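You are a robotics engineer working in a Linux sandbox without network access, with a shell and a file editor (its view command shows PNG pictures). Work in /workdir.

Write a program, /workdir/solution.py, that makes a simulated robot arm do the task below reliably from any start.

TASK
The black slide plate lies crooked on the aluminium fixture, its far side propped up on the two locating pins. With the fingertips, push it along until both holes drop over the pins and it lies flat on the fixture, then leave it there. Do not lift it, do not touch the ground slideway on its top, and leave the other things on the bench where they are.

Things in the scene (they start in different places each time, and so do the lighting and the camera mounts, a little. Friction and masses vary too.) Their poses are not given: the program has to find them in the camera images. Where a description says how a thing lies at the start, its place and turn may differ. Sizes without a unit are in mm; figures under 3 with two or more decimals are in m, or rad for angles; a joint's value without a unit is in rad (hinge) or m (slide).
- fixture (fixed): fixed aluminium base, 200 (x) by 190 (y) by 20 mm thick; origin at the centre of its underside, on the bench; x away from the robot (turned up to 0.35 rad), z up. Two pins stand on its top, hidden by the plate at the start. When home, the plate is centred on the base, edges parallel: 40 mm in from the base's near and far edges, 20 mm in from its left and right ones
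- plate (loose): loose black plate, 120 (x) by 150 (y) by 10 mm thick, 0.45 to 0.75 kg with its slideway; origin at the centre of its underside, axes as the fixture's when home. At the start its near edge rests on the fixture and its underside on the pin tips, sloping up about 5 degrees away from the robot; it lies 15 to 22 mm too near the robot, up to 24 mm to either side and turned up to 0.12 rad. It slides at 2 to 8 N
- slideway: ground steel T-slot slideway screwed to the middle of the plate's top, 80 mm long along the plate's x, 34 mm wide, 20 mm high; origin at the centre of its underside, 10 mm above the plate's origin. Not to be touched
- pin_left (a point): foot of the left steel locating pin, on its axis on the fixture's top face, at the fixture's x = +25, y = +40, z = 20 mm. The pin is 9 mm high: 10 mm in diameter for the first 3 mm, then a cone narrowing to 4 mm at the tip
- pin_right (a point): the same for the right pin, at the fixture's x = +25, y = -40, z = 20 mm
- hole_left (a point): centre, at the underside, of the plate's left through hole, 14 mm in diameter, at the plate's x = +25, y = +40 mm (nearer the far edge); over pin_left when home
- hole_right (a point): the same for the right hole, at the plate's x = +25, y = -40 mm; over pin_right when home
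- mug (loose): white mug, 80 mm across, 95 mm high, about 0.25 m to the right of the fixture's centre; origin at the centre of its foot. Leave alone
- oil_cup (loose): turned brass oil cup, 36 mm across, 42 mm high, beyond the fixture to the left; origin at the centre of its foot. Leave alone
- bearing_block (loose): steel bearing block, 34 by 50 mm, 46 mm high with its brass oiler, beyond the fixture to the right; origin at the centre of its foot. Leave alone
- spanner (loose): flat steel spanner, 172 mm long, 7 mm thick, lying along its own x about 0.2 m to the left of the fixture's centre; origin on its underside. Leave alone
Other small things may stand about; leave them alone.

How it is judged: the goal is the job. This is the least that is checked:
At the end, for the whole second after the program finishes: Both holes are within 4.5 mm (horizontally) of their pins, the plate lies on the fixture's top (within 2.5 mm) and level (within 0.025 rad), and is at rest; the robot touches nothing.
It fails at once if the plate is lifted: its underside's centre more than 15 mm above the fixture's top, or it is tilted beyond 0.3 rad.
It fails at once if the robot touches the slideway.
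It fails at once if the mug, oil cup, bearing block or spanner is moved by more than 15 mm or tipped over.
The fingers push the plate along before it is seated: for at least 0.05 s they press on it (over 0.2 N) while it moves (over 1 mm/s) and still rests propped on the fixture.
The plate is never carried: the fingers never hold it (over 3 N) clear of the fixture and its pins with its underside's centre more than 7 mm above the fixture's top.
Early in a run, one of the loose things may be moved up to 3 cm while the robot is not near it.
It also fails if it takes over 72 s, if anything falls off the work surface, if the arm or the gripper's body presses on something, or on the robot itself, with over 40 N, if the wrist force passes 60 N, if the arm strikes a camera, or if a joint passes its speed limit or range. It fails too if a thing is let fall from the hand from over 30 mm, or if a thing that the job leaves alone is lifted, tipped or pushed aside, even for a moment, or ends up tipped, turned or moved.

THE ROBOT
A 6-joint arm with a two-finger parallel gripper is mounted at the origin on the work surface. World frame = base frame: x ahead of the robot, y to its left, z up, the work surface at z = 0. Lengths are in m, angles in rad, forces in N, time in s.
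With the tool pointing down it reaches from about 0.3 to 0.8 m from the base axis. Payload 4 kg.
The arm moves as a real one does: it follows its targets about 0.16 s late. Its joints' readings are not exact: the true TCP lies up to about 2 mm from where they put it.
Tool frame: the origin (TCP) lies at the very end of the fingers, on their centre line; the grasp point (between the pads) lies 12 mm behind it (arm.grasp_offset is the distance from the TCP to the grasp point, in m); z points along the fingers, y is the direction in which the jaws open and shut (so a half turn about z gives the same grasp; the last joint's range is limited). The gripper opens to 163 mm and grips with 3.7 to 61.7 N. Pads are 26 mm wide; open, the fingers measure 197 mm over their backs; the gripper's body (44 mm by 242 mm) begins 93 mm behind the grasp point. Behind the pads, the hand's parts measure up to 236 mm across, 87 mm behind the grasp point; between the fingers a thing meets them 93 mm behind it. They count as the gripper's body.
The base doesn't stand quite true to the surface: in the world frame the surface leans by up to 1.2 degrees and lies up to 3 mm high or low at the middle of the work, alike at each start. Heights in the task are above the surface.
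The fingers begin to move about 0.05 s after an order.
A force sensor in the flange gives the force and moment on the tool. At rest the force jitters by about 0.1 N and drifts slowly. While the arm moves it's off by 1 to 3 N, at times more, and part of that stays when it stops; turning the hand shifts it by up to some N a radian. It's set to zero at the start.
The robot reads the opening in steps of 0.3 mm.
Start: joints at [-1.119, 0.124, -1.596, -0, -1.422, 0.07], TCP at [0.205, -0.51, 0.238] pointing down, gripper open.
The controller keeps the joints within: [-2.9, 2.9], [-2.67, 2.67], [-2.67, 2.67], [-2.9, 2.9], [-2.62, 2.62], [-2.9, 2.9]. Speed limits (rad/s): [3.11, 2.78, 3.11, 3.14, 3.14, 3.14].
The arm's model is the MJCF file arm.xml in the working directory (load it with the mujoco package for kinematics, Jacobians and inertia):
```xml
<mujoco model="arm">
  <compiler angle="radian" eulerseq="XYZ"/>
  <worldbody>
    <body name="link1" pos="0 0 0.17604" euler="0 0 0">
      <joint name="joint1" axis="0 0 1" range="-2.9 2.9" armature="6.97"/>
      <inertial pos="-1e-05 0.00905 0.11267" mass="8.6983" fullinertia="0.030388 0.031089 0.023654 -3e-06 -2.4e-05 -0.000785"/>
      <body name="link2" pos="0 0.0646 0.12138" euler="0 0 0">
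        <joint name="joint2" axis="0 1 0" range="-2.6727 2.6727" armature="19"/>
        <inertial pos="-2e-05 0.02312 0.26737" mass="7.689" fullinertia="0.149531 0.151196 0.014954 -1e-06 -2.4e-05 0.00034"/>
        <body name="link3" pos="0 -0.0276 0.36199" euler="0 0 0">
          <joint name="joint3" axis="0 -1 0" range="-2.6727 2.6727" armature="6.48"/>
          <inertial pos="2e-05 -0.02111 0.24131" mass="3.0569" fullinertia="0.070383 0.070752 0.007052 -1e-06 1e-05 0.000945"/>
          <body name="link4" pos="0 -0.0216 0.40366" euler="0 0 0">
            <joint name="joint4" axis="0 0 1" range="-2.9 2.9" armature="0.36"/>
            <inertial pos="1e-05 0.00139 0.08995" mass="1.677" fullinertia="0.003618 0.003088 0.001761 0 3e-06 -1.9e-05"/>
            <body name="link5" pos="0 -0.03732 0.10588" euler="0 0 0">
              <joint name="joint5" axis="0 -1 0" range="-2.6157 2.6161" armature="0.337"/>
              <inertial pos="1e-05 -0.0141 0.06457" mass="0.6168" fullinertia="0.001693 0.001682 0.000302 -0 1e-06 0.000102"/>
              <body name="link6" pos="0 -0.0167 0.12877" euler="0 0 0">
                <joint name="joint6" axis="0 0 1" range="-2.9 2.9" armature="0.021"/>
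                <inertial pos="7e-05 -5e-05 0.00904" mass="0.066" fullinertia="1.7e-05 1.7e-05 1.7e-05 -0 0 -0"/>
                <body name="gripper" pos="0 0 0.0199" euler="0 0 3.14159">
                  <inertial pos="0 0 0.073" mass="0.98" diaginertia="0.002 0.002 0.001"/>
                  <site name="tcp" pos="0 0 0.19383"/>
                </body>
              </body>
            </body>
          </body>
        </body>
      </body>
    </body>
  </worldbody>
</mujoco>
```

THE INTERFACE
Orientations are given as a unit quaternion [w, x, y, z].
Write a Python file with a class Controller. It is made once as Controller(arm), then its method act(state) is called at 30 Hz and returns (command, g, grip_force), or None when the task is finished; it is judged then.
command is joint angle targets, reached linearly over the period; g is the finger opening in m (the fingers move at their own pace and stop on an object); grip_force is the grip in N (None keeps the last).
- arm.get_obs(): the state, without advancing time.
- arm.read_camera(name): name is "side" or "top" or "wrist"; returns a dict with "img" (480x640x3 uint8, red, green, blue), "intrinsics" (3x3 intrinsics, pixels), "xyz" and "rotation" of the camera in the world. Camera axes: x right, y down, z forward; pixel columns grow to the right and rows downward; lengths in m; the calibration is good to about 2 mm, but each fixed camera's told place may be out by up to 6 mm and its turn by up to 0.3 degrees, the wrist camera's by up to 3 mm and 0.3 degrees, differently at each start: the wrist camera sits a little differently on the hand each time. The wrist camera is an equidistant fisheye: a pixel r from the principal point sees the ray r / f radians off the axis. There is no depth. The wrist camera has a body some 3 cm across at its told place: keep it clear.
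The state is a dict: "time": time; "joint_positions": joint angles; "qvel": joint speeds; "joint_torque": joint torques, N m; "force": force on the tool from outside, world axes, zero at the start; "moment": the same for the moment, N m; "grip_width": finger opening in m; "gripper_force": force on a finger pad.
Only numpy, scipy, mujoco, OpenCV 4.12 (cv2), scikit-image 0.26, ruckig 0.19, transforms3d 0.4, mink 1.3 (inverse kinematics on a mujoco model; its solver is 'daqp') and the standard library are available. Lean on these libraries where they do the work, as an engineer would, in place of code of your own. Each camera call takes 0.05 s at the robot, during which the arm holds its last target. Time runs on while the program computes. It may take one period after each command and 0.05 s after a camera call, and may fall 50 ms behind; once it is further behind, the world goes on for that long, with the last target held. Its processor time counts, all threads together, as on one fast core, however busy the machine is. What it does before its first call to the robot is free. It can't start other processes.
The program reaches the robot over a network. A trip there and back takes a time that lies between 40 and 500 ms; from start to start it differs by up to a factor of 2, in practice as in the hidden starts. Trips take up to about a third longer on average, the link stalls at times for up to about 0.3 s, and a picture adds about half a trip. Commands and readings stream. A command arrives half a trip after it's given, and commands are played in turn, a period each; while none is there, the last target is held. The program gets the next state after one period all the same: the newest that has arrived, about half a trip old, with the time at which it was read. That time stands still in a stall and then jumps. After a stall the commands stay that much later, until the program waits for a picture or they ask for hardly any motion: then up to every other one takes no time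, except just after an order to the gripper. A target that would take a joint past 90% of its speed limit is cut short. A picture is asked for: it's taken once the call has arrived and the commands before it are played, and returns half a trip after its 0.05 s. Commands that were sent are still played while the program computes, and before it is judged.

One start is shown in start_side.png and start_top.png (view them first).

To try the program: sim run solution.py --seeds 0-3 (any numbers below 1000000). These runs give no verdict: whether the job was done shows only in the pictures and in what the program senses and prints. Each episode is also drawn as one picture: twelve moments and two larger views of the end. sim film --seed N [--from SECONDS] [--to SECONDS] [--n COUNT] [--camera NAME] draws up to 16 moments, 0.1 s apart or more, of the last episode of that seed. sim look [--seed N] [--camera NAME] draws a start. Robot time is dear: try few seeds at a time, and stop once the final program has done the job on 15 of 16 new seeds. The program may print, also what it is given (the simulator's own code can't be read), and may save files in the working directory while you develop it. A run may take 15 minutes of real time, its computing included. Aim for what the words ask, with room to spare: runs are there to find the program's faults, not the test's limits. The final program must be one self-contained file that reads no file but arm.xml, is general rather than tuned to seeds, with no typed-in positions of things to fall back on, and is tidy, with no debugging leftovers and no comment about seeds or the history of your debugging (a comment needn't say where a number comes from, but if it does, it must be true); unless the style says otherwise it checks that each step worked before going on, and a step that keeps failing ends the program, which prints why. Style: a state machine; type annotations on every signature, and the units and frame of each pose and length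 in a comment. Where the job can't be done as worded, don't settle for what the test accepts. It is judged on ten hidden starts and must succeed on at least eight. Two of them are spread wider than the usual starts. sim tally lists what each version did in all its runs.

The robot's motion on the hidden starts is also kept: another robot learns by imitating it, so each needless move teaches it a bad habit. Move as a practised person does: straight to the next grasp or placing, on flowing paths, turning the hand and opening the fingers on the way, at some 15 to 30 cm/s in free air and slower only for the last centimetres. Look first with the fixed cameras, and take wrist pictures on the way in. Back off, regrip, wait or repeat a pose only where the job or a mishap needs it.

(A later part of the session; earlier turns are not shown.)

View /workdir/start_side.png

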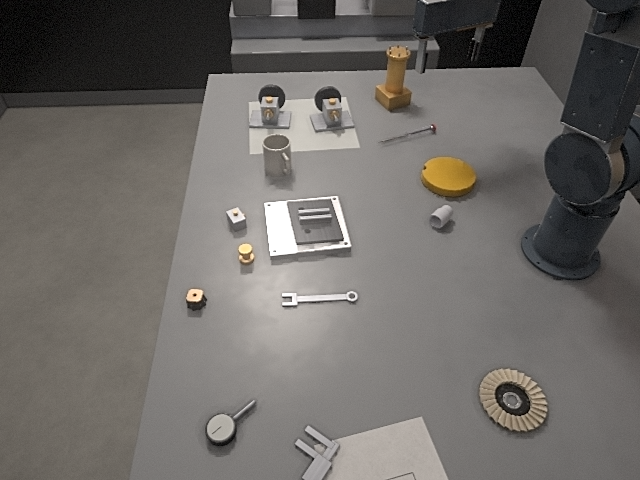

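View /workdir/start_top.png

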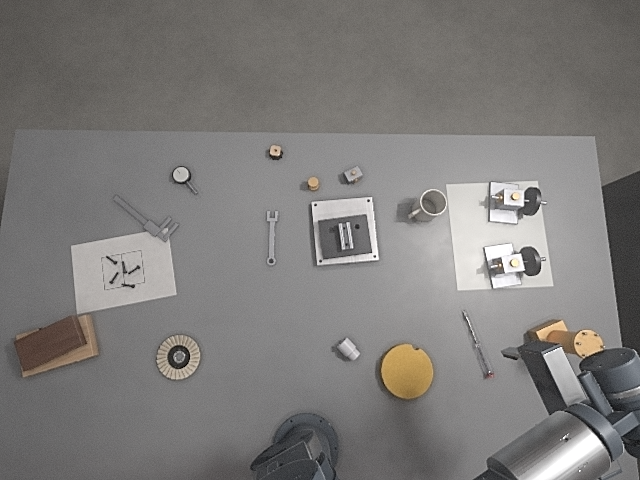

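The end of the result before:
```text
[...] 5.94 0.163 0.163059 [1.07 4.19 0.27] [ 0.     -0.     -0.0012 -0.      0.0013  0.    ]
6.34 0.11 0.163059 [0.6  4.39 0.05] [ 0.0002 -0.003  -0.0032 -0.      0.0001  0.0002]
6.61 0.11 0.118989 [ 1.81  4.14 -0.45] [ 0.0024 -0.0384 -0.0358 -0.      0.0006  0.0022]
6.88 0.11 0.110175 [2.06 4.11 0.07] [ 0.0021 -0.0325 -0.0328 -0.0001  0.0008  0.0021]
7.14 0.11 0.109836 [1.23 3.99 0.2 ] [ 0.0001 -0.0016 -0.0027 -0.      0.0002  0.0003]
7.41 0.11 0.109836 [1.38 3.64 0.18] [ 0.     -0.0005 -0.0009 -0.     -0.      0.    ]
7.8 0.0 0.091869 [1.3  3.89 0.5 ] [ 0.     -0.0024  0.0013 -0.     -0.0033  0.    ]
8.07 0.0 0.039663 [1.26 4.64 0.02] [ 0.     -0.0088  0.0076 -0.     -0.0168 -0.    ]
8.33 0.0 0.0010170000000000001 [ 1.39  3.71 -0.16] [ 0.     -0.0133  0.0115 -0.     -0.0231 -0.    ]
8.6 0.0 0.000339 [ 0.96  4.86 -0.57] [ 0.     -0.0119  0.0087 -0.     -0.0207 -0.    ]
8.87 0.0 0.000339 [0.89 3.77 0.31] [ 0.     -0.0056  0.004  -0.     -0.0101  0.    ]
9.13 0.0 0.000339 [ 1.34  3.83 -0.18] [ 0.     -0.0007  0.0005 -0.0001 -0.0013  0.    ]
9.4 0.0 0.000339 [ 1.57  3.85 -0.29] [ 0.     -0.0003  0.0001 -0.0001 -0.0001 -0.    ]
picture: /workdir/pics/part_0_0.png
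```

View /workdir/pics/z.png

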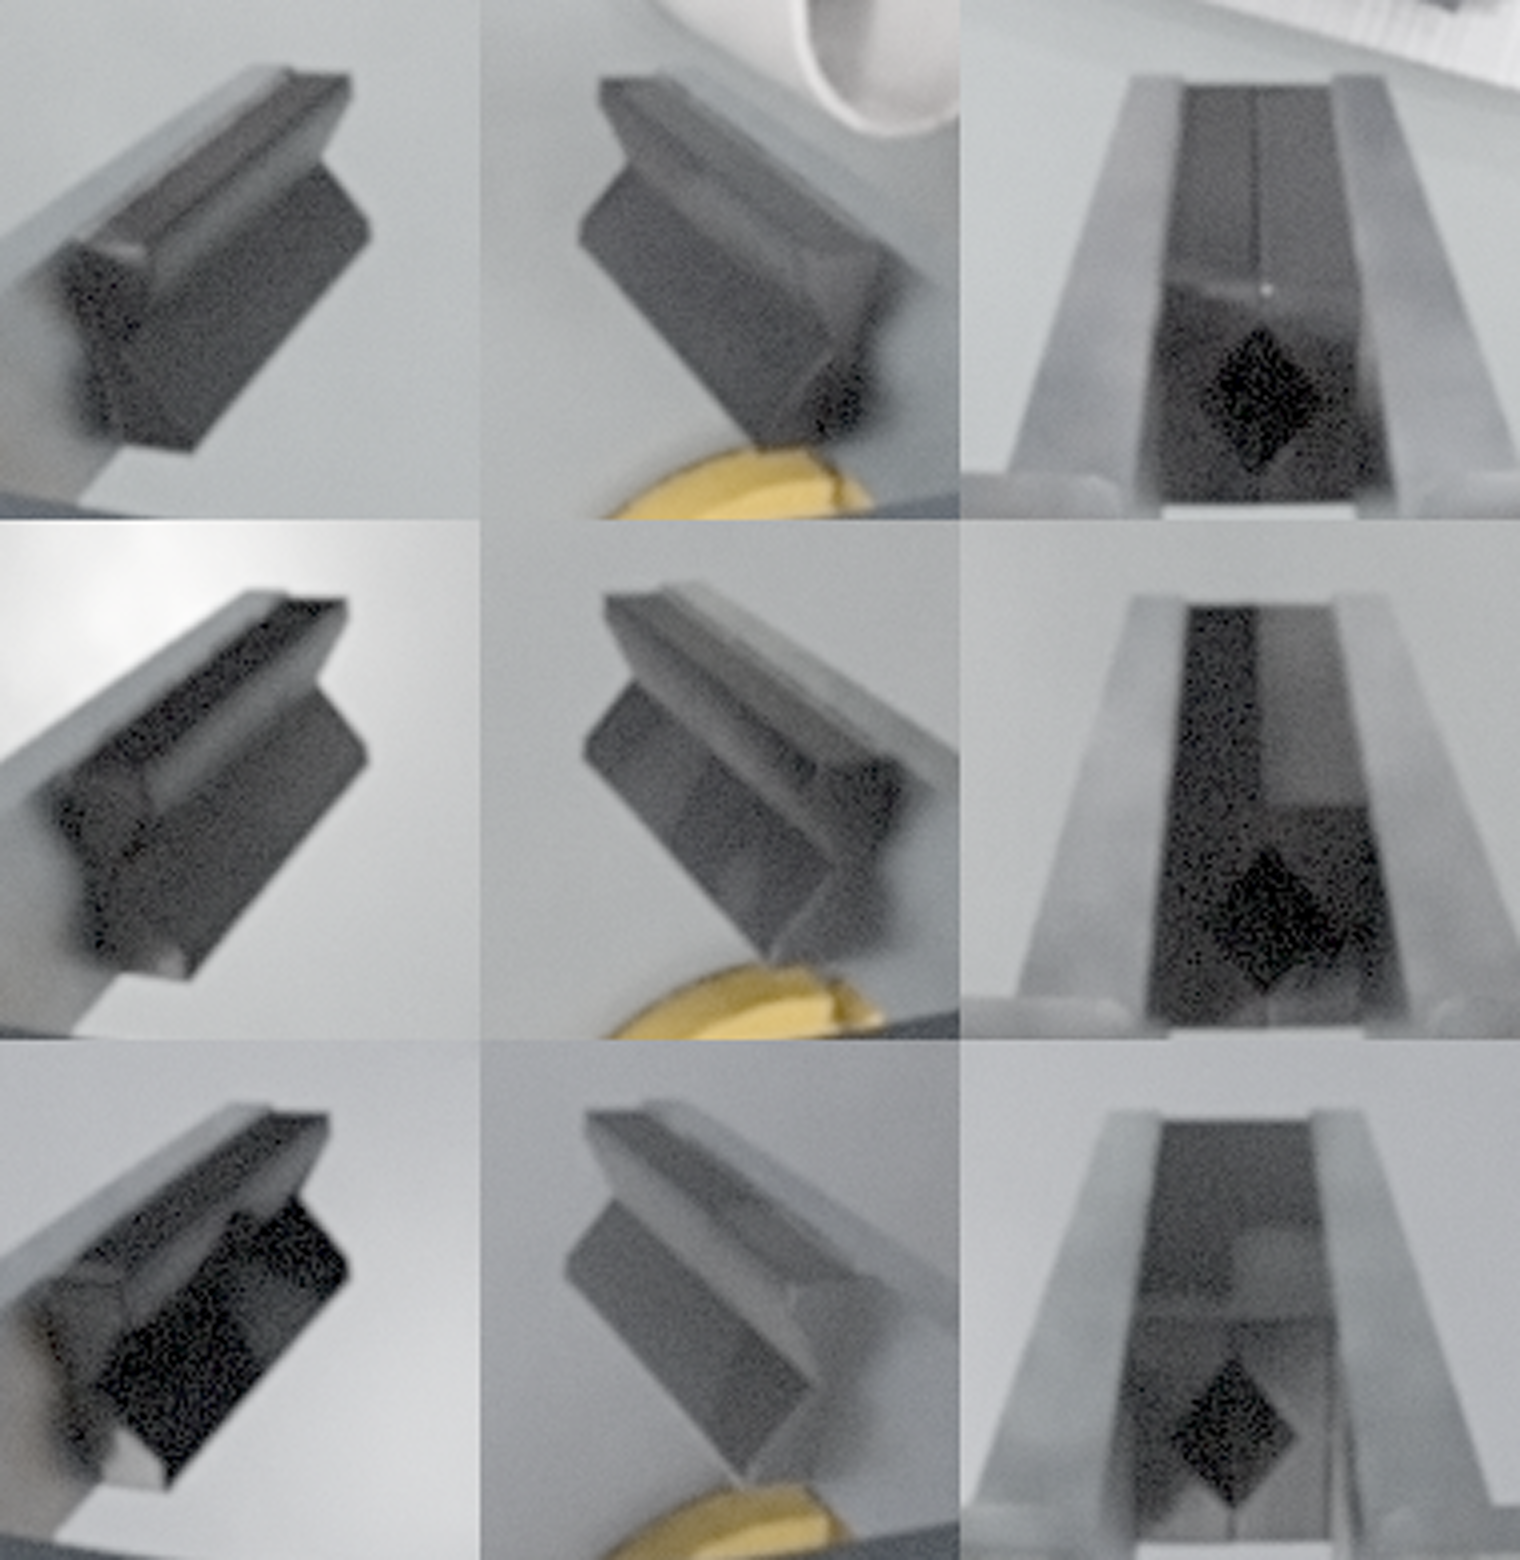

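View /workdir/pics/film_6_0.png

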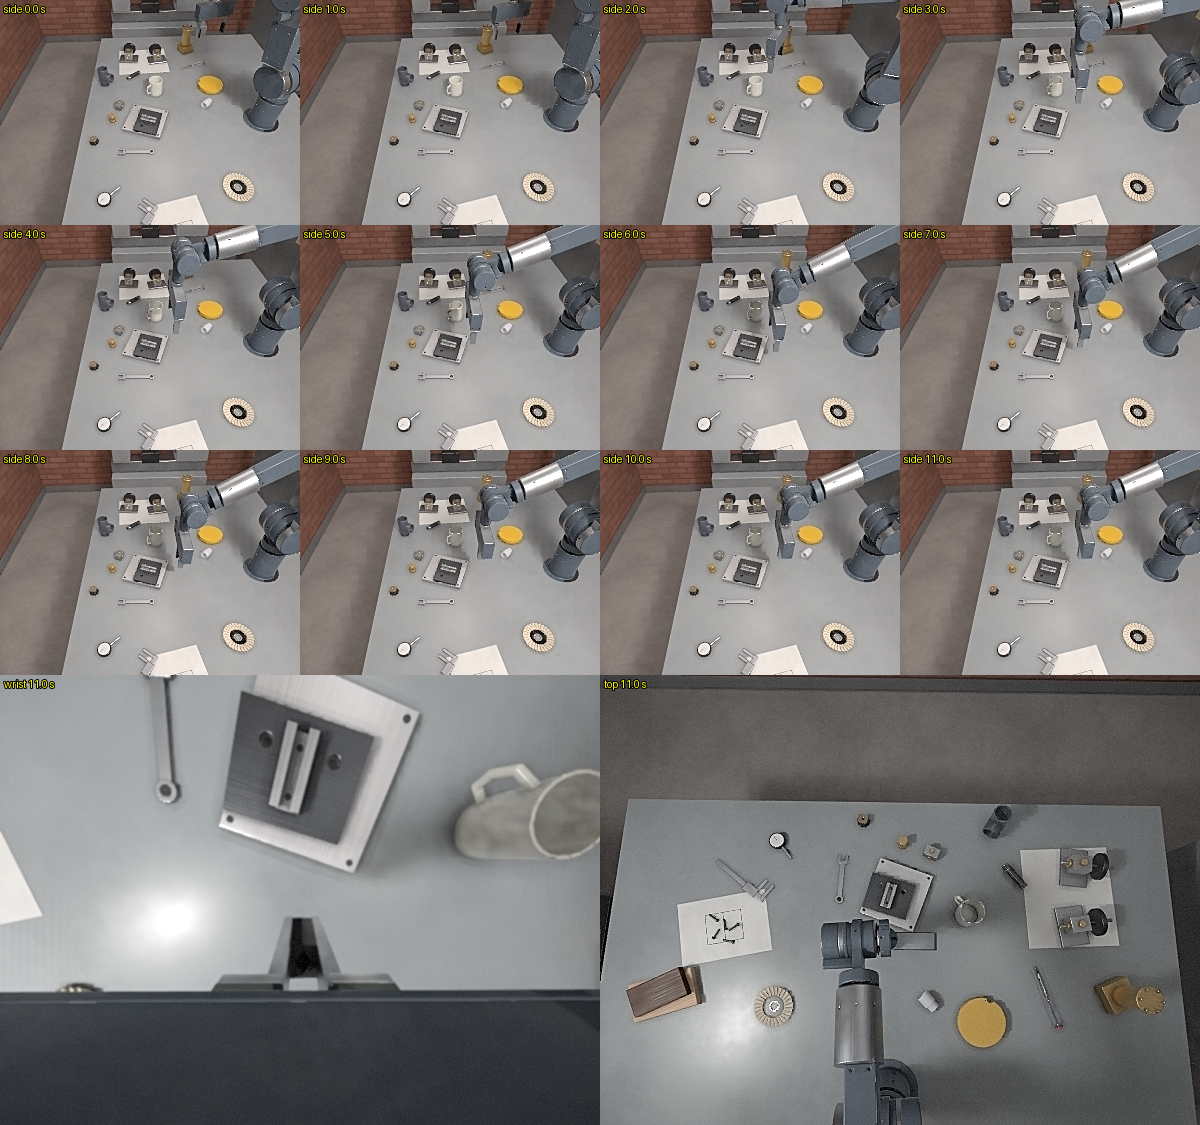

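```bash
cd /workdir; cat > vis.py <<'E'
from __future__ import annotations
from dataclasses import dataclass
import cv2, numpy as np
from scipy.optimize import least_squares
from scipy.spatial.transform import RigidTransform, Rotation
E
python -c "import scipy,mink,ruckig;print(scipy.__version__);from scipy.spatial.transform import RigidTransform"
cat > an1.py <<'E'
import pickle,cv2,numpy as np
from scipy.spatial.transform import Rotation as Ro
def proj(c,P,fish):
    R=Ro.from_quat(c['rotation'],scalar_first=True).as_matrix();K=c['intrinsics']
    X=(P-c['xyz'])@R
    r=np.hypot(X[...,0],X[...,1]);s=np.arctan2(r,X[...,2])/r if fish else 1/X[...,2]
    return X[...,:2]*s[...,None]*K[0,0]+K[:2,2]
r=[]
for i,(cx,cy) in enumerate([(.54,.01),(.6,.0),(.55,.05)]):
    o=pickle.load(open(f'data/p_{i}.pkl','rb'))
    g=np.arange(-320,320)*.0005
    P=np.stack(np.broadcast_arrays(cx-g[:,None],cy-g[None],.02),-1)
    r.append(np.vstack([cv2.remap(c['img'],proj(c,P,f).astype('f4'),None,cv2.INTER_CUBIC) for c,f in((o['w'][1],1),(o['top'],0))]))
cv2.imwrite('pics/z.png',np.hstack(r)[...,::-1])
# finger silhouettes back-projected on the tip plane
Rc=np.array([[0.0002,-0.9719,-0.2353],[1,.0003,-.0006],[.0006,-.2353,.9719]]);pc=np.array([.0677,-.0002,-.1733])
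r=[]
for i in range(3):
    o=pickle.load(open(f'data/p_{i}.pkl','rb'));c=dict(o['wrist'],xyz=pc,rotation=Ro.from_matrix(Rc).as_quat(scalar_first=True))
    row=[]
    for s in(-1,1):
        P=np.stack(np.broadcast_arrays((.02-np.arange(500)*.0001)[:,None],s*(.07+np.arange(700)*.0001)[None],0.),-1)
        im=cv2.remap(c['img'],proj(c,P,1).astype('f4'),None,cv2.INTER_CUBIC);im=(255*(im/255.)**.6).astype(np.uint8)
        im[::100,::4]=(255,0,0);im[::4,::100]=(255,0,0);row.append(im)
    r.append(np.hstack(row))
cv2.imwrite('pics/z2.png',np.vstack(r)[...,::-1])
E
python an1.py
```

View /workdir/pics/z.png

View /workdir/pics/z2.png

```text
1.16.1
```

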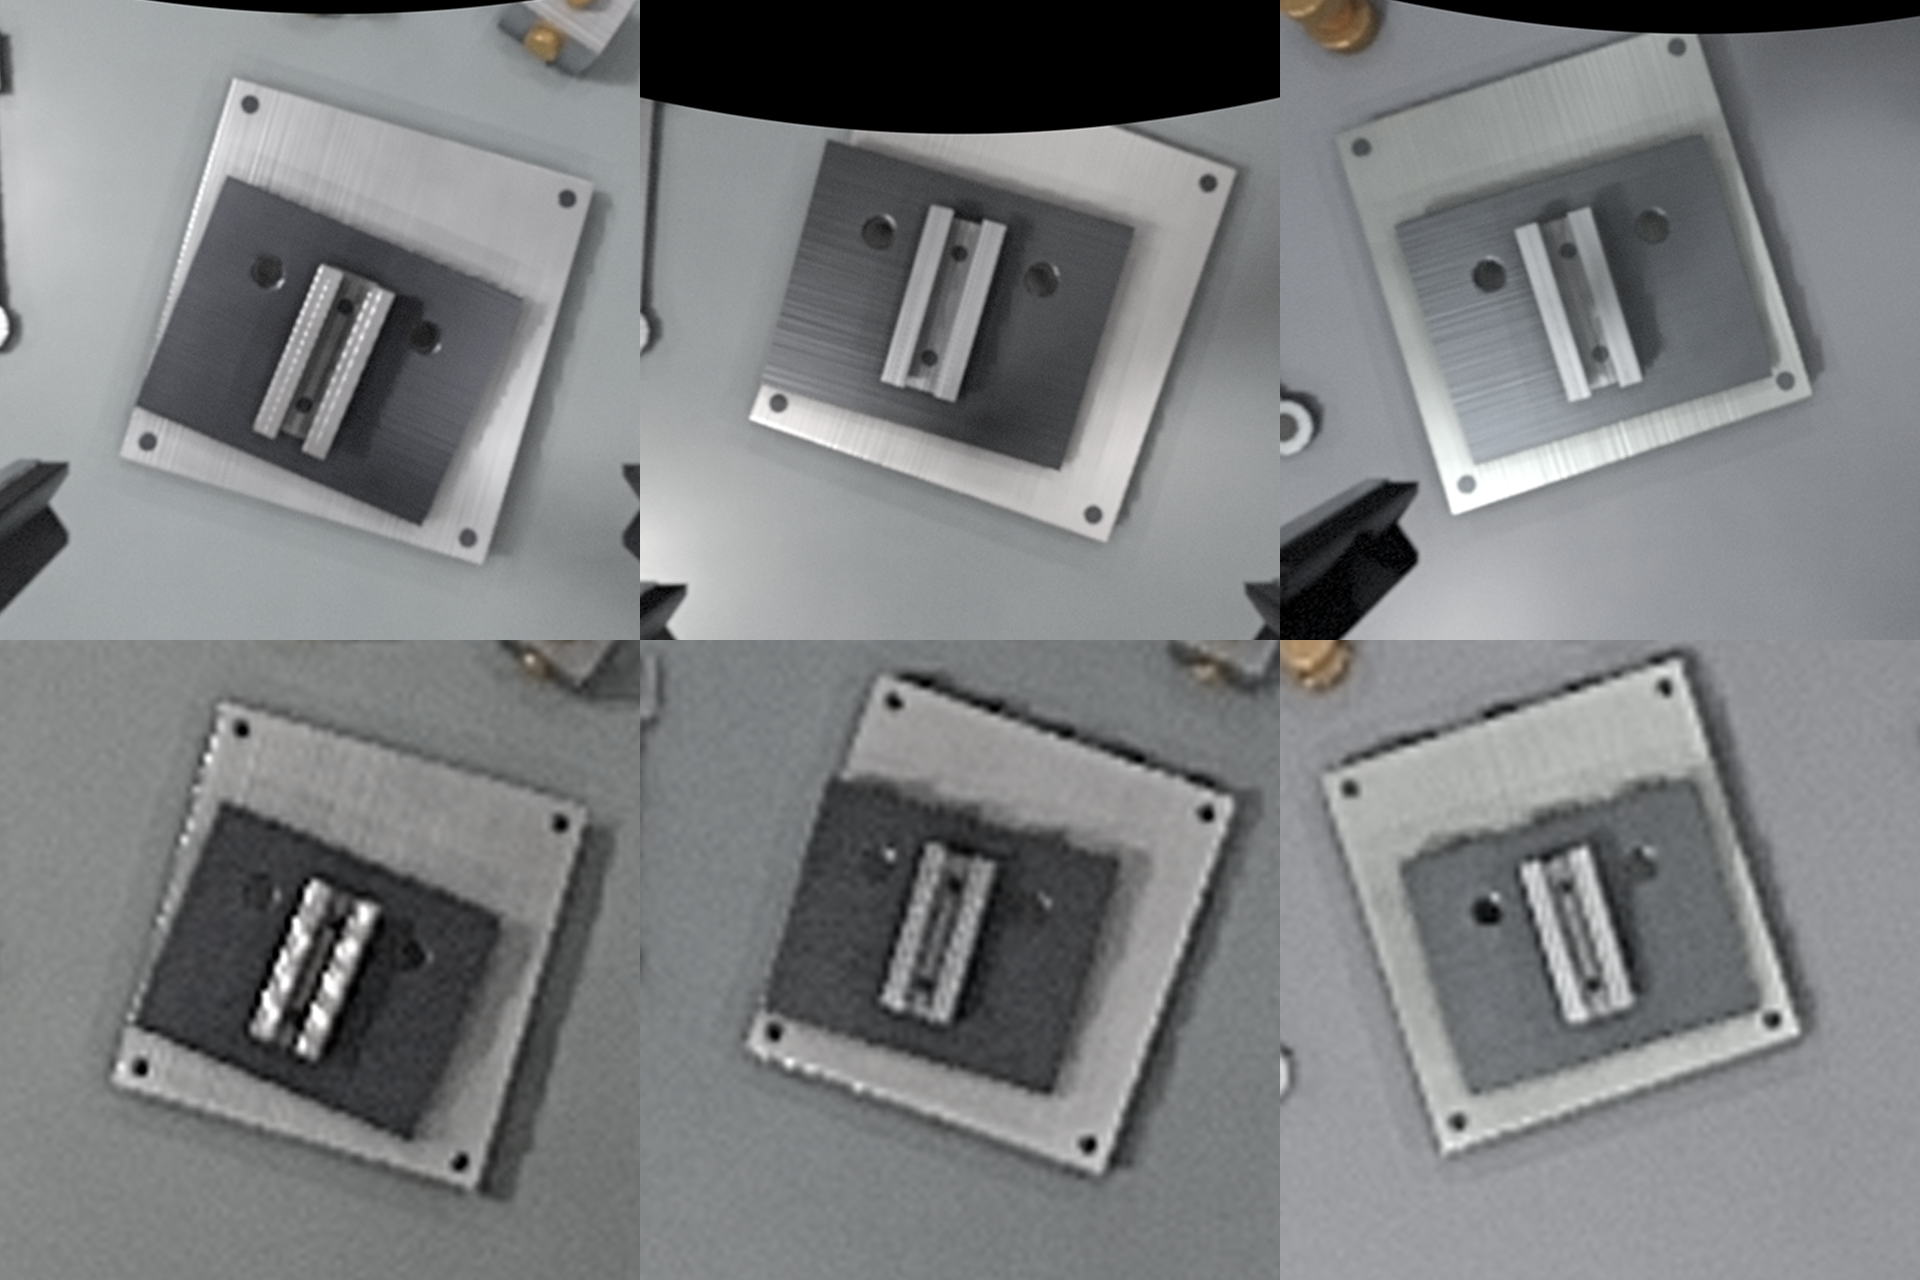

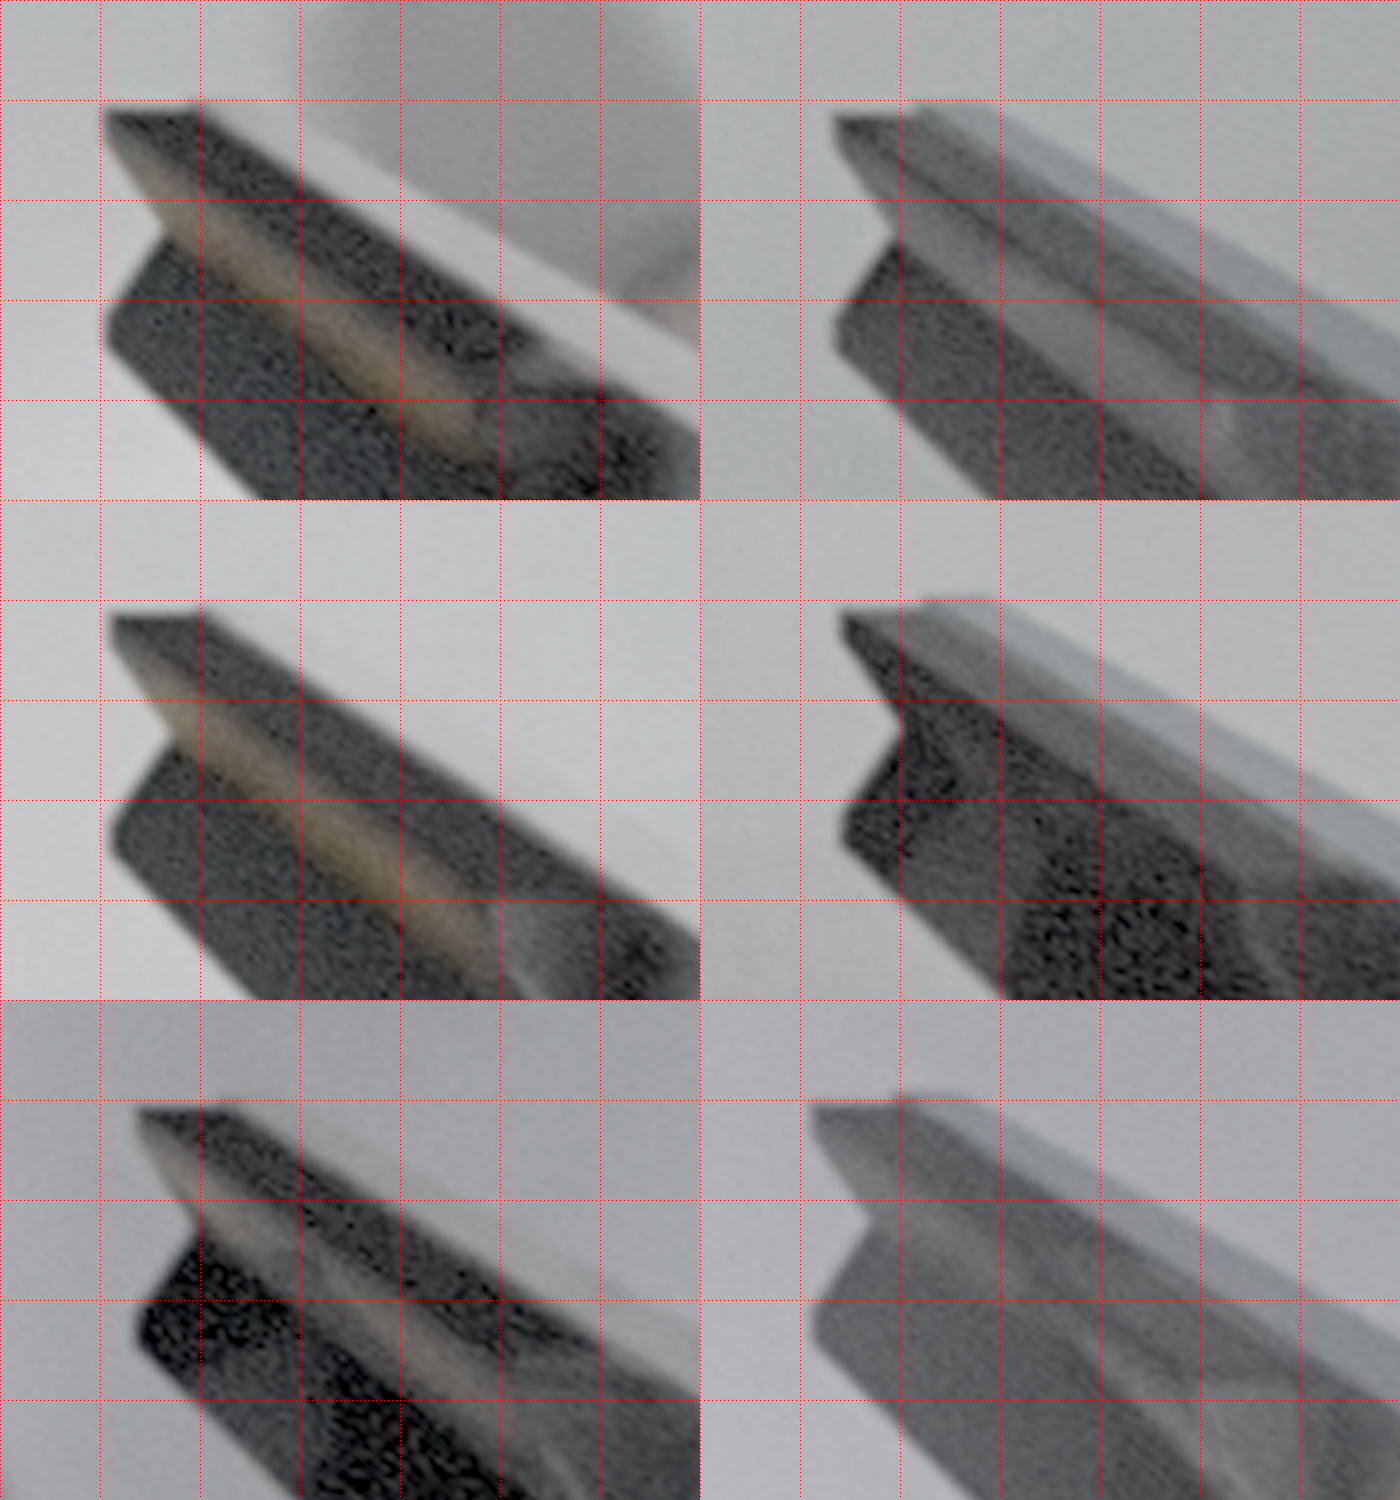

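```bash
cd /workdir; cat > vis.py <<'E'
from __future__ import annotations

from collections import deque
from dataclasses import dataclass
from enum import Enum, auto
from typing import Any, Callable, Optional, Sequence

import cv2
import mink
import mujoco
import numpy as np
from ruckig import InputParameter, Ruckig, Trajectory
from scipy.interpolate import BSpline
from scipy.optimize import least_squares
from scipy.spatial.transform import RigidTransform as Pose
from scipy.spatial.transform import Rotation

cv2.setNumThreads(1)

Array = np.ndarray

# ---- The parts (m) ----
FIXTURE_HALF = (0.100, 0.095)  # x, y
FIXTURE_HEIGHT = 0.020
SCREW_XY = (0.089, 0.084)  # corner screws, fixture frame
SCREW_RADIUS = 0.0045
PLATE_HALF = (0.060, 0.075)  # x, y
PLATE_THICKNESS = 0.010
HOLES = np.array([[0.025, 0.040, 0.0], [0.025, -0.040, 0.0]])  # plate frame; also the pins' feet, fixture frame
HOLE_RADIUS = 0.007
SLIDEWAY_HALF = (0.040, 0.017)  # x, y
SLIDEWAY_TOP = 0.030  # z, plate frame
PROPPED_PITCH = -0.087  # rad about the plate's y while it lies on the pin tips

# ---- The hand (m, tool frame) ----
FINGER_HALF_WIDTH = 0.013  # along x
FINGER_THICKNESS = 0.017  # along y
PAD_HALF_WIDTH = 0.0118  # the dark pad, along x
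PAD_GROOVE = (0.009, 0.0062)  # its V groove: half width along x, depth along y


def pose(x: float = 0.0, y: float = 0.0, z: float = 0.0, yaw: float = 0.0, pitch: float = 0.0) -> Pose:
    """A pose from its place (m) and its turns about z and then its own y (rad)."""
    return Pose.from_components([x, y, z], Rotation.from_euler("ZY", [yaw, pitch]))


def yaw_of(frame: Pose) -> float:
    """Heading (rad) of a frame's x axis in its parent frame."""
    matrix = frame.as_matrix()
    return float(np.arctan2(matrix[1, 0], matrix[0, 0]))


# ======================================================================== Vision


@dataclass
class Outline:
    """Points on a thing's visible edges, in the thing's frame."""

    points: Array  # (n, 3), m
    tangents: Array  # (n, 3), unit
    sided: Array  # (n,), True where the right-hand side, seen from the camera, is surely the lighter

    def __add__(self, other: Outline) -> Outline:
        return Outline(np.vstack([self.points, other.points]), np.vstack([self.tangents, other.tangents]),
                       np.concatenate([self.sided, other.sided]))


def segment(start: Sequence[float], end: Sequence[float], count: int, sided: bool = True) -> Outline:
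    """A straight edge between two points (m), less its very ends."""
    first, span = np.array(start), np.subtract(end, start)
    share = np.linspace(0.0, 1.0, count + 2)[1:-1, None]
    return Outline(first + share * span, np.tile(span / np.linalg.norm(span), (count, 1)), np.full(count, sided))


def rectangle(half: Sequence[float], z: float, spacing: float, sided: bool) -> Outline:
    """A centred rectangle at height z (all in m); if sided, it is darker than its surround."""
    corners = np.array([[1, -1], [1, 1], [-1, 1], [-1, -1], [1, -1]]) * np.array(half)
    sides = [segment([*a, z], [*b, z], round(np.linalg.norm(b - a) / spacing), sided)
             for a, b in zip(corners, corners[1:])]
    return sum(sides[1:], sides[0])


def dark_disc(centre: Sequence[float], radius: float, count: int) -> Outline:
    """The rim of a dark, level disc (m)."""
    angle = np.arange(count) * 2 * np.pi / count
    cos, sin, zero = np.cos(angle), np.sin(angle), np.zeros(count)
    return Outline(np.array(centre) + radius * np.c_[cos, sin, zero], np.c_[-sin, cos, zero], np.full(count, True))


def fixture_outline() -> Outline:
    """The fixture's top edges and corner screws, fixture frame."""
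    outline = rectangle(FIXTURE_HALF, 0.0, 0.007, sided=False)
    for sx, sy in ((1, 1), (1, -1), (-1, 1), (-1, -1)):
        outline += dark_disc([sx * SCREW_XY[0], sy * SCREW_XY[1], 0.0], SCREW_RADIUS, 16)
    return outline


def plate_outline() -> Outline:
    """The plate's top edges and holes and the long edges of its lighter slideway, plate frame."""
    outline = rectangle(PLATE_HALF, PLATE_THICKNESS, 0.005, sided=True)
    for hole in HOLES:
        outline += dark_disc([*hole[:2], PLATE_THICKNESS], HOLE_RADIUS, 8)
    x, y = SLIDEWAY_HALF
    for side in (1, -1):
        outline += segment([-side * x, side * y, SLIDEWAY_TOP], [side * x, side * y, SLIDEWAY_TOP], 14)
    return outline


def pad_outline(opening: float) -> Outline:
    """The dark pads' silhouette in the wrist camera at a finger opening (m), tool frame."""
    x, (groove_x, groove_y) = PAD_HALF_WIDTH, PAD_GROOVE
    edges = [([x, 0.008, 0], [x, 0, 0], 6), ([groove_x, 0, 0], [0, groove_y, 0], 9),
             ([0, groove_y, 0], [-groove_x, 0, 0], 9), ([-x, 0, 0], [-x, 0, -0.025], 12)]
    parts = []
    for side in (1, -1):
        for start, end, count in edges:
            ends = (np.array([start, end]) + [0, opening / 2, 0]) * [1, side, 1]
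            parts.append(segment(*ends[::-side], count))
    return sum(parts[1:], parts[0])


FIXTURE_OUTLINE = fixture_outline()
PLATE_OUTLINE = plate_outline()


class View:
    """One picture and the camera that took it."""

    def __init__(self, shot: dict[str, Any], fisheye: bool) -> None:
        self.grey = cv2.cvtColor(shot["img"].astype(np.float32), cv2.COLOR_RGB2GRAY)
        self.clear = np.zeros(self.grey.shape, np.uint8)  # 1 where the picture can be used
        self.clear[4:-4, 4:-4] = 1
        self.intrinsics = np.asarray(shot["intrinsics"])
        self.fisheye = fisheye
        # The camera's pose, world frame.
        self.camera = Pose.from_components(shot["xyz"], Rotation.from_quat(shot["rotation"], scalar_first=True))

    def project(self, points: Array) -> Array:
        """Pixels (column, row) of points (m, world frame)."""
        matrix = self.camera.as_matrix()
        rays = (points - matrix[:3, 3]) @ matrix[:3, :3]
        if self.fisheye:
            radial = np.hypot(rays[..., 0], rays[..., 1]) + 1e-12
            scale = np.arctan2(radial, rays[..., 2]) / radial
        else:
            scale = 1.0 / rays[..., 2]
        return rays[..., :2] * scale[..., None] * np.diag(self.intrinsics)[:2] + self.intrinsics[:2, 2]

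    def sample(self, image: Array, pixels: Array) -> Array:
        """An image's values at a 2-D array of pixels; zero outside it."""
        return cv2.remap(image, pixels.astype(np.float32), None, cv2.INTER_LINEAR)

    def hide_hand(self, tool: Pose, opening: float) -> None:
        """Rule out what the fingers cover, given the tool's pose (world frame) and opening (m)."""
        margin = 0.002  # m
        for side in (1, -1):
            box = [[x, side * (opening / 2 + y), z]
                   for x in (FINGER_HALF_WIDTH + margin, -FINGER_HALF_WIDTH - margin)
                   for y in (-margin, FINGER_THICKNESS + margin) for z in (margin, -0.09)]
            hull = cv2.convexHull(self.project(tool.apply(box)).round().astype(np.int32))
            cv2.fillConvexPoly(self.clear, hull, 0)

    def search(self, outline: Outline, centre: Pose, reach: Sequence[float], turn: float, cell: float) -> Pose:
        """The pose (world frame) at which an outline best matches the picture's edges.

        It is sought in the xy plane of `centre` (world frame), up to `reach` (m, along x and y)
        and `turn` (rad) from it, on a grid of `cell` (m).
        """
        level = float(np.median(outline.points[:, 2]))  # m: the plane on which the picture is flattened
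        eye = centre.inv().apply(self.camera.translation)
        flat = eye[:2] + (outline.points - eye)[:, :2] * ((eye[2] - level) / (eye[2] - outline.points[:, 2:]))
        radius = int(np.linalg.norm(flat, axis=1).max() / cell) + 2  # cells
        steps = [int(r / cell) for r in reach]
        xs, ys = (np.arange(-n - radius, n + radius + 1) * cell for n in steps)
        grid = np.stack(np.broadcast_arrays(xs[:, None], ys[None], level), axis=-1)
        pixels = self.project(centre.apply(grid.reshape(-1, 3))).reshape(len(xs), len(ys), 2)
        cell_px = np.linalg.norm(pixels[len(xs) // 2, len(ys) // 2] - pixels[len(xs) // 2 + 1, len(ys) // 2])
        image = np.log(self.sample(cv2.GaussianBlur(self.grey, (0, 0), 0.5 * cell_px), pixels) + 20.0)
        slope = np.stack(np.gradient(cv2.GaussianBlur(image, (0, 0), 0.7)), axis=-1)
        slope /= np.linalg.norm(slope, axis=-1, keepdims=True) + 0.04
        slope *= cv2.erode(self.sample(self.clear, pixels), np.ones((5, 5)))[..., None]
        windows = np.lib.stride_tricks.sliding_window_view(slope, [2 * n + 1 for n in steps], axis=(0, 1))

        best_score, best = -np.inf, centre
        for yaw in np.linspace(-turn, turn, 2 * int(turn * radius / 1.5) + 1):
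            spin = np.array([[np.cos(yaw), np.sin(yaw)], [-np.sin(yaw), np.cos(yaw)]])
            cells = np.round(flat @ spin / cell).astype(int) + radius
            normals = (outline.tangents[:, [1, 0]] * [1, -1] @ spin).astype(np.float32)
            across = np.einsum("nc,ncij->nij", normals, windows[cells[:, 0], cells[:, 1]])
            score = across[outline.sided].sum(axis=0) + np.abs(across[~outline.sided]).sum(axis=0)
            if score.max() > best_score:
                shift = (np.array(np.unravel_index(score.argmax(), score.shape)) - steps) * cell
                best_score, best = score.max(), centre * pose(*shift, yaw=yaw)
        return best

    def find_edges(self, outline: Outline, at: Pose, reach: int) -> tuple[Array, Array, Array, Array]:
        """Edges up to `reach` pixels to either side of an outline placed `at` a pose (world frame).

        Per point: the edge's pixel, its normal, whether it is in view and whether it was found.
        """
        pixels = self.project(at.apply(outline.points))
        along = self.project(at.apply(outline.points + 1e-4 * outline.tangents)) - pixels
        along /= np.linalg.norm(along, axis=1, keepdims=True)
        normals = along[:, ::-1] * [-1, 1]
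        offsets = np.arange(-reach - 1.5, reach + 2.0, 0.5)  # pixels
        rungs = pixels[:, None] + offsets[:, None] * normals[:, None]
        profile = sum(self.sample(self.grey, rungs + k * along[:, None]) for k in (-1, 0, 1)) / 3
        rise, offsets = profile[:, 4:] - profile[:, :-4], offsets[2:-2]
        rise = np.where(outline.sided[:, None], rise, np.abs(rise))
        crest = (rise[:, 1:-1] > rise[:, :-2]) & (rise[:, 1:-1] >= rise[:, 2:])
        merit = crest * rise[:, 1:-1] * np.exp(-0.5 * (offsets[1:-1] / reach) ** 2)
        rows, peak = np.arange(len(pixels)), merit.argmax(axis=1) + 1
        before, top, after = (rise[rows, peak + k] for k in (-1, 0, 1))
        offset = offsets[peak] + 0.25 * (after - before) / np.maximum(2 * top - before - after, 1e-3)
        in_view = self.sample(self.clear, rungs).all(axis=1)
        return pixels + offset[:, None] * normals, normals, in_view, in_view & (merit.max(axis=1) > 5.0)

    def fit(self, outline: Outline, guess: Pose, spread: Sequence[float],
            reaches: Sequence[int] = (5, 3, 2)) -> tuple[Pose, float]:
        """Refine a pose (world frame); also returns the share of the outline in view that fits.

        `spread` is how far the guess may be out, along (m) and about (rad) its own x, y and z.
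        """
        def moved(step: Array) -> Pose:
            change = step * spread
            return guess * Pose.from_components(change[:3], Rotation.from_rotvec(change[3:]))

        def misses(step: Array) -> Array:
            return np.sum((self.project(moved(step).apply(outline.points)) - edges) * normals, axis=1)

        def residuals(step: Array) -> Array:
            miss = misses(step)[found] / (0.2 * reach)
            return np.concatenate([np.sign(miss) * np.sqrt(np.log1p(miss ** 2)), step])

        step = np.zeros(6)
        for reach in reaches:
            edges, normals, in_view, found = self.find_edges(outline, moved(step), reach)
            step = least_squares(residuals, step, method="lm", ftol=1e-3, x_scale=1.0).x
        self.dbg=(edges,found,misses(step),normals)
        return moved(step), float(np.sum(found & (np.abs(misses(step)) < 1.0)) / max(in_view.sum(), len(in_view) / 2))
E
cat > an2.py <<'E'
import pickle,time,sys
from vis import *
np.set_printoptions(precision=2,suppress=True,linewidth=200)
m=mujoco.MjModel.from_xml_path('arm.xml');d=mujoco.MjData(m)
def fk(q):
    d.qpos[:]=q;mujoco.mj_kinematics(m,d);return Pose.from_components(d.site_xpos[0],Rotation.from_matrix(d.site_xmat[0].reshape(3,3)))
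def sh(p): return np.r_[p.translation*1000,p.rotation.as_euler('ZYX')[::-1]*1000]
ims=[]
for i in range(3):
    o=pickle.load(open(f'data/p_{i}.pkl','rb'))
    t=time.process_time();v=View(o['top'],False)
    pl=v.search(PLATE_OUTLINE,pose(.55,0,.025),(.27,.35),.7,.004);print('top',sh(pl),time.process_time()-t)
    pl,q=v.fit(PLATE_OUTLINE,pl*pose(pitch=PROPPED_PITCH),[.01,.01,.001,.003,.003,.1],(2,1));print(sh(pl),q)
    v=View(o['wrist'],True);tool=fk(o['q'])
    seen,q=v.fit(pad_outline(.1634),tool,[.003,.003,.003,.004,.004,.004],(9,5,3,2));print('pads',sh(tool.inv()*seen),q);corr=seen.inv()*v.camera
    print(v.dbg[2].round(1))
    row=[]
    for k,w in enumerate(o['w']):
        v=View(w,True);tool=fk(w['st']['joint_positions']);g=w['st']['grip_width']
        if k in(0,3):
            s2,q=v.fit(pad_outline(g),tool,[.003,.003,.003,.004,.004,.004],(9,5,3,2));print('  pads',sh(tool.inv()*s2),q)
        v.camera=tool*corr;v.hide_hand(tool,g)
        t=time.process_time()
        c=pose(*pl.translation[:2],.02,yaw_of(pl))
        f=v.search(FIXTURE_OUTLINE,c*pose(.018),(.045,.045),.25,.003);t1=time.process_time()-t
        f,qf=v.fit(FIXTURE_OUTLINE,f,[.005,.005,.005,.02,.02,.03]);t2=time.process_time()-t
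        im=w['img'].copy()
        for e,ok,ms in zip(*v.dbg[:3]):
            if ok: im[int(round(e[1])),int(round(e[0]))]=(0,255,0) if abs(ms)<1 else (255,0,0)
        if k==1: print('fix misses',[v.dbg[2][a:b][v.dbg[1][a:b]].mean().round(2) for a,b in((0,27),(27,56),(56,83),(83,112),(112,128),(128,144),(144,160),(160,176))])
        p=v.search(PLATE_OUTLINE,f*pose(z=.005),(.045,.045),.25,.003)
        p,qp=v.fit(PLATE_OUTLINE,p*pose(pitch=PROPPED_PITCH),[.005,.005,.003,.02,.05,.03])
        for e,ok,ms in zip(*v.dbg[:3]):
            if ok: im[int(round(e[1])),int(round(e[0]))]=(0,255,0) if abs(ms)<1 else (255,0,0)
        print(k,sh(f),round(qf,2),sh(f.inv()*p),round(qp,2),np.array([t1,t2,time.process_time()-t]))
        if k in(0,1,2):row.append(im)
    ims.append(np.hstack(row))
cv2.imwrite('pics/z.png',np.vstack(ims)[...,::-1])
E
python an2.py
```

```text
top [ 534.     12.     25.      0.      0.   -381.82] 1.576933001
[ 533.39   10.66   27.27    0.18  -87.29 -393.06] 0.9539473684210527
pads [ 2.31  1.45 -8.01 -0.04  0.14 -0.75] 0.19444444444444445
[  -1.4   -1.6    0.1    0.1    0.2    0.3  300.7    3.1   -2.3   -1.5   -0.3    0.3   -0.2    1.1    0.2   -0.1    0.2   -1.8   -0.1   -0.1   -0.2    1.2   -1.5    0.5    1.9   -1.7 1021.4    0.3
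 -235.4   -1.5   -2.2   -1.6   -0.8   -0.7   -0.6   -0.5    2.2    1.5    1.6    1.4   -0.4   -0.1   -0.4   -0.2  291.1  152.5    0.9    1.6    1.2    7.4 1314.9   -1.9 -124.5    0.5    0.3    0.1
   -0.1   -0.6   -0.6   -2.1    1.4    2.5   -0.4    0.5    0.1   -0.3    2.2   -0.7   -0.2   -0.4   -0.7   -0.1]
  pads [ 4.25  0.92 -1.58 -0.04 -0.05 -0.1 ] 0.1111111111111111
0 [ 537.45   -7.71    9.15   -9.18    9.   -290.2 ] 0.99 [ -17.27   10.03   10.74   -7.36 -115.14 -108.77] 0.79 [0.02 0.09 0.15]
fix misses [np.float64(0.48), np.float64(-0.29), np.float64(0.23), np.float64(0.0), np.float64(nan), np.float64(-0.45), np.float64(-0.1), np.float64(0.33)]
1 [ 549.62  -14.41   18.05  -41.88   28.79 -387.6 ] 0.35 [ -31.88   10.94   -0.14   31.64 -116.66  -14.73] 0.79 [0.03 0.09 0.21]
2 [ 533.57  -13.98   19.54   -9.11   -8.74 -352.01] 0.43 [-16.51  17.51  -1.84  -0.2  -73.96 -47.04] 0.76 [0.03 0.1  0.19]
  pads [ 3.01  1.24 -1.73 -1.3  -0.06  2.92] 0.2777777777777778
3 [ 530.54  -12.25   19.    -11.19   25.14 -362.22] 0.35 [-11.01  14.8    6.04 -48.8  -69.41 -25.86] 0.71 [0.03 0.12 0.21]
4 [ 531.31  -14.33   19.1     5.16  -24.28 -365.43] 0.48 [-14.38  17.47   0.44 -33.91 -92.08 -25.94] 0.72 [0.03 0.11 0.27]
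top [ 610.      8.     25.      0.      0.   -254.55] 0.9881894360000008
[ 609.24    8.94   26.91    3.37  -87.42 -288.35] 0.875
pads [ 3.1   1.05 -9.63 -0.47  0.02  0.96] 0.19444444444444445
[  -0.8   -0.9    0.2    2.9    1.2    1.1    0.7    2.     2.5   -2.    -0.7   -0.1    0.3    1.1    2.6    0.3   -0.1   -0.1    0.2   -2.    -1.8   -0.2   -0.5   -0.9   -1.7 -848.5    2.2    5.5
    1.3    0.7    0.5   -1.7   -0.4   -2.1   -1.9    0.     0.3   -0.5   -0.4    0.7    0.7    1.  -735.1    2.1   -0.9    0.5    0.1   -0.5   -0.7 -244.  -713.5    0.1   -1.8  140.9    0.    -0.3
   -0.2    0.1    0.2    0.2   -2.     0.5   -0.3   -0.1    0.1    1.5    1.6   -1.8   -0.1    1.2   -1.5   -1.7]
  pads [ 2.36  3.6  -0.96  0.11  0.27 -0.3 ] 0.1111111111111111
0 [ 610.85  -14.84   15.52   26.45  -18.86 -333.61] 0.68 [-16.48  18.55   1.6  -28.59 -30.96  51.37] 0.93 [0.03 0.09 0.17]
fix misses [np.float64(-0.06), np.float64(-0.07), np.float64(0.05), np.float64(0.04), np.float64(nan), np.float64(-0.39), np.float64(0.86), np.float64(0.27)]
1 [ 612.88  -12.35   18.21  -26.    -27.4  -324.85] 0.7 [-16.87  16.08  -1.49  24.58 -44.43  41.11] 0.92 [0.04 0.1  0.18]
2 [ 612.86  -13.89   17.55   29.02    5.3  -334.34] 0.73 [ -19.78   18.06    1.99    8.83 -199.52   88.13] 0.5 [0.03 0.1  0.19]
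  pads [ 4.68  0.38 -2.25  0.1  -0.01 -0.57] 0.09722222222222222
3 [ 616.24  -22.41   18.     30.04   35.52 -417.47] 0.38 [-30.23  18.79   3.44 -78.65 -84.39 136.13] 0.79 [0.03 0.08 0.19]
4 [ 611.78  -14.3    14.82    8.35  -18.81 -330.01] 0.8 [-16.85  18.03   1.07  -8.07 -34.32  52.91] 0.94 [0.03 0.09 0.17]
top [562.    60.    25.     0.     0.   318.18] 0.9172764139999998
[559.48  59.81  26.18   4.75 -87.26 295.81] 0.7039473684210527
pads [-3.46 -3.18 -3.22  0.87  0.01 -1.63] 0.25
[    1.5    -0.1     0.8     0.9    -0.1    -0.1   543.3   -88.6     0.3     0.      0.3   188.1     0.1     0.7     1.      2.9     3.8  7465.2    32.4    17.6  6878.3  6847.9  7048.   7186.
     0.2     0.6     0.3     0.7     0.4    -1.4    -0.9    -1.1    -0.6     1.2     1.2    -0.9 -4512.3     0.8     0.1     0.7    -0.4    -1.  -3522.9 -4513.5     0.2     0.     -0.1    -0.4
    -0.3     0.3     0.2     1.5    -0.2     0.     -0.3     1.1     0.1    -1.8     1.9     0.1  8165.   7767.   6073.3  6075.2    57.2     5.7     6.8    14.5     8.6    31.2     4.5     7.7]
  pads [-3.51 -3.58 -2.67  1.33  0.16 -3.4 ] 0.20833333333333334
0 [581.48  60.67  14.03   8.38  20.58 311.61] 0.97 [-19.87  -8.61  23.68 -45.79 -79.57 -15.5 ] 0.8 [0.04 0.1  0.2 ]
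fix misses [np.float64(0.13), np.float64(-0.02), np.float64(-0.45), np.float64(-0.13), np.float64(-0.14), np.float64(-0.11), np.float64(0.04), np.float64(-0.12)]
1 [581.76  60.7   14.36   9.01  19.64 310.53] 0.95 [-19.95  -4.84  10.57  -6.13 -92.31 -20.22] 0.81 [0.04 0.11 0.21]
2 [581.19  60.75  16.74  19.3  -26.16 317.46] 0.68 [-19.16  -4.23   6.87 -11.23 -39.95 -26.41] 0.87 [0.03 0.17 0.26]
  pads [-4.55 -3.29 -1.11 -0.99  0.32  2.54] 0.08333333333333333
3 [581.58  61.85  18.83  -7.13 -30.45 320.38] 0.67 [-20.17  -5.13   4.31  19.48 -37.02 -30.3 ] 0.92 [0.04 0.11 0.19]
4 [582.45  60.65  14.31   7.29  18.08 310.44] 0.9 [-20.87  -4.09   8.85   4.22 -90.58 -18.4 ] 0.88 [0.04 0.1  0.18]
/workdir/an2.py:30: RuntimeWarning: Mean of empty slice.
  if k==1: print('fix misses',[v.dbg[2][a:b][v.dbg[1][a:b]].mean().round(2) for a,b in((0,27),(27,56),(56,83),(83,112),(112,128),(128,144),(144,160),(160,176))])
numpy/_core/_methods.py:144: RuntimeWarning: invalid value encountered in scalar divide
  ret = ret.dtype.type(ret / rcount)
```

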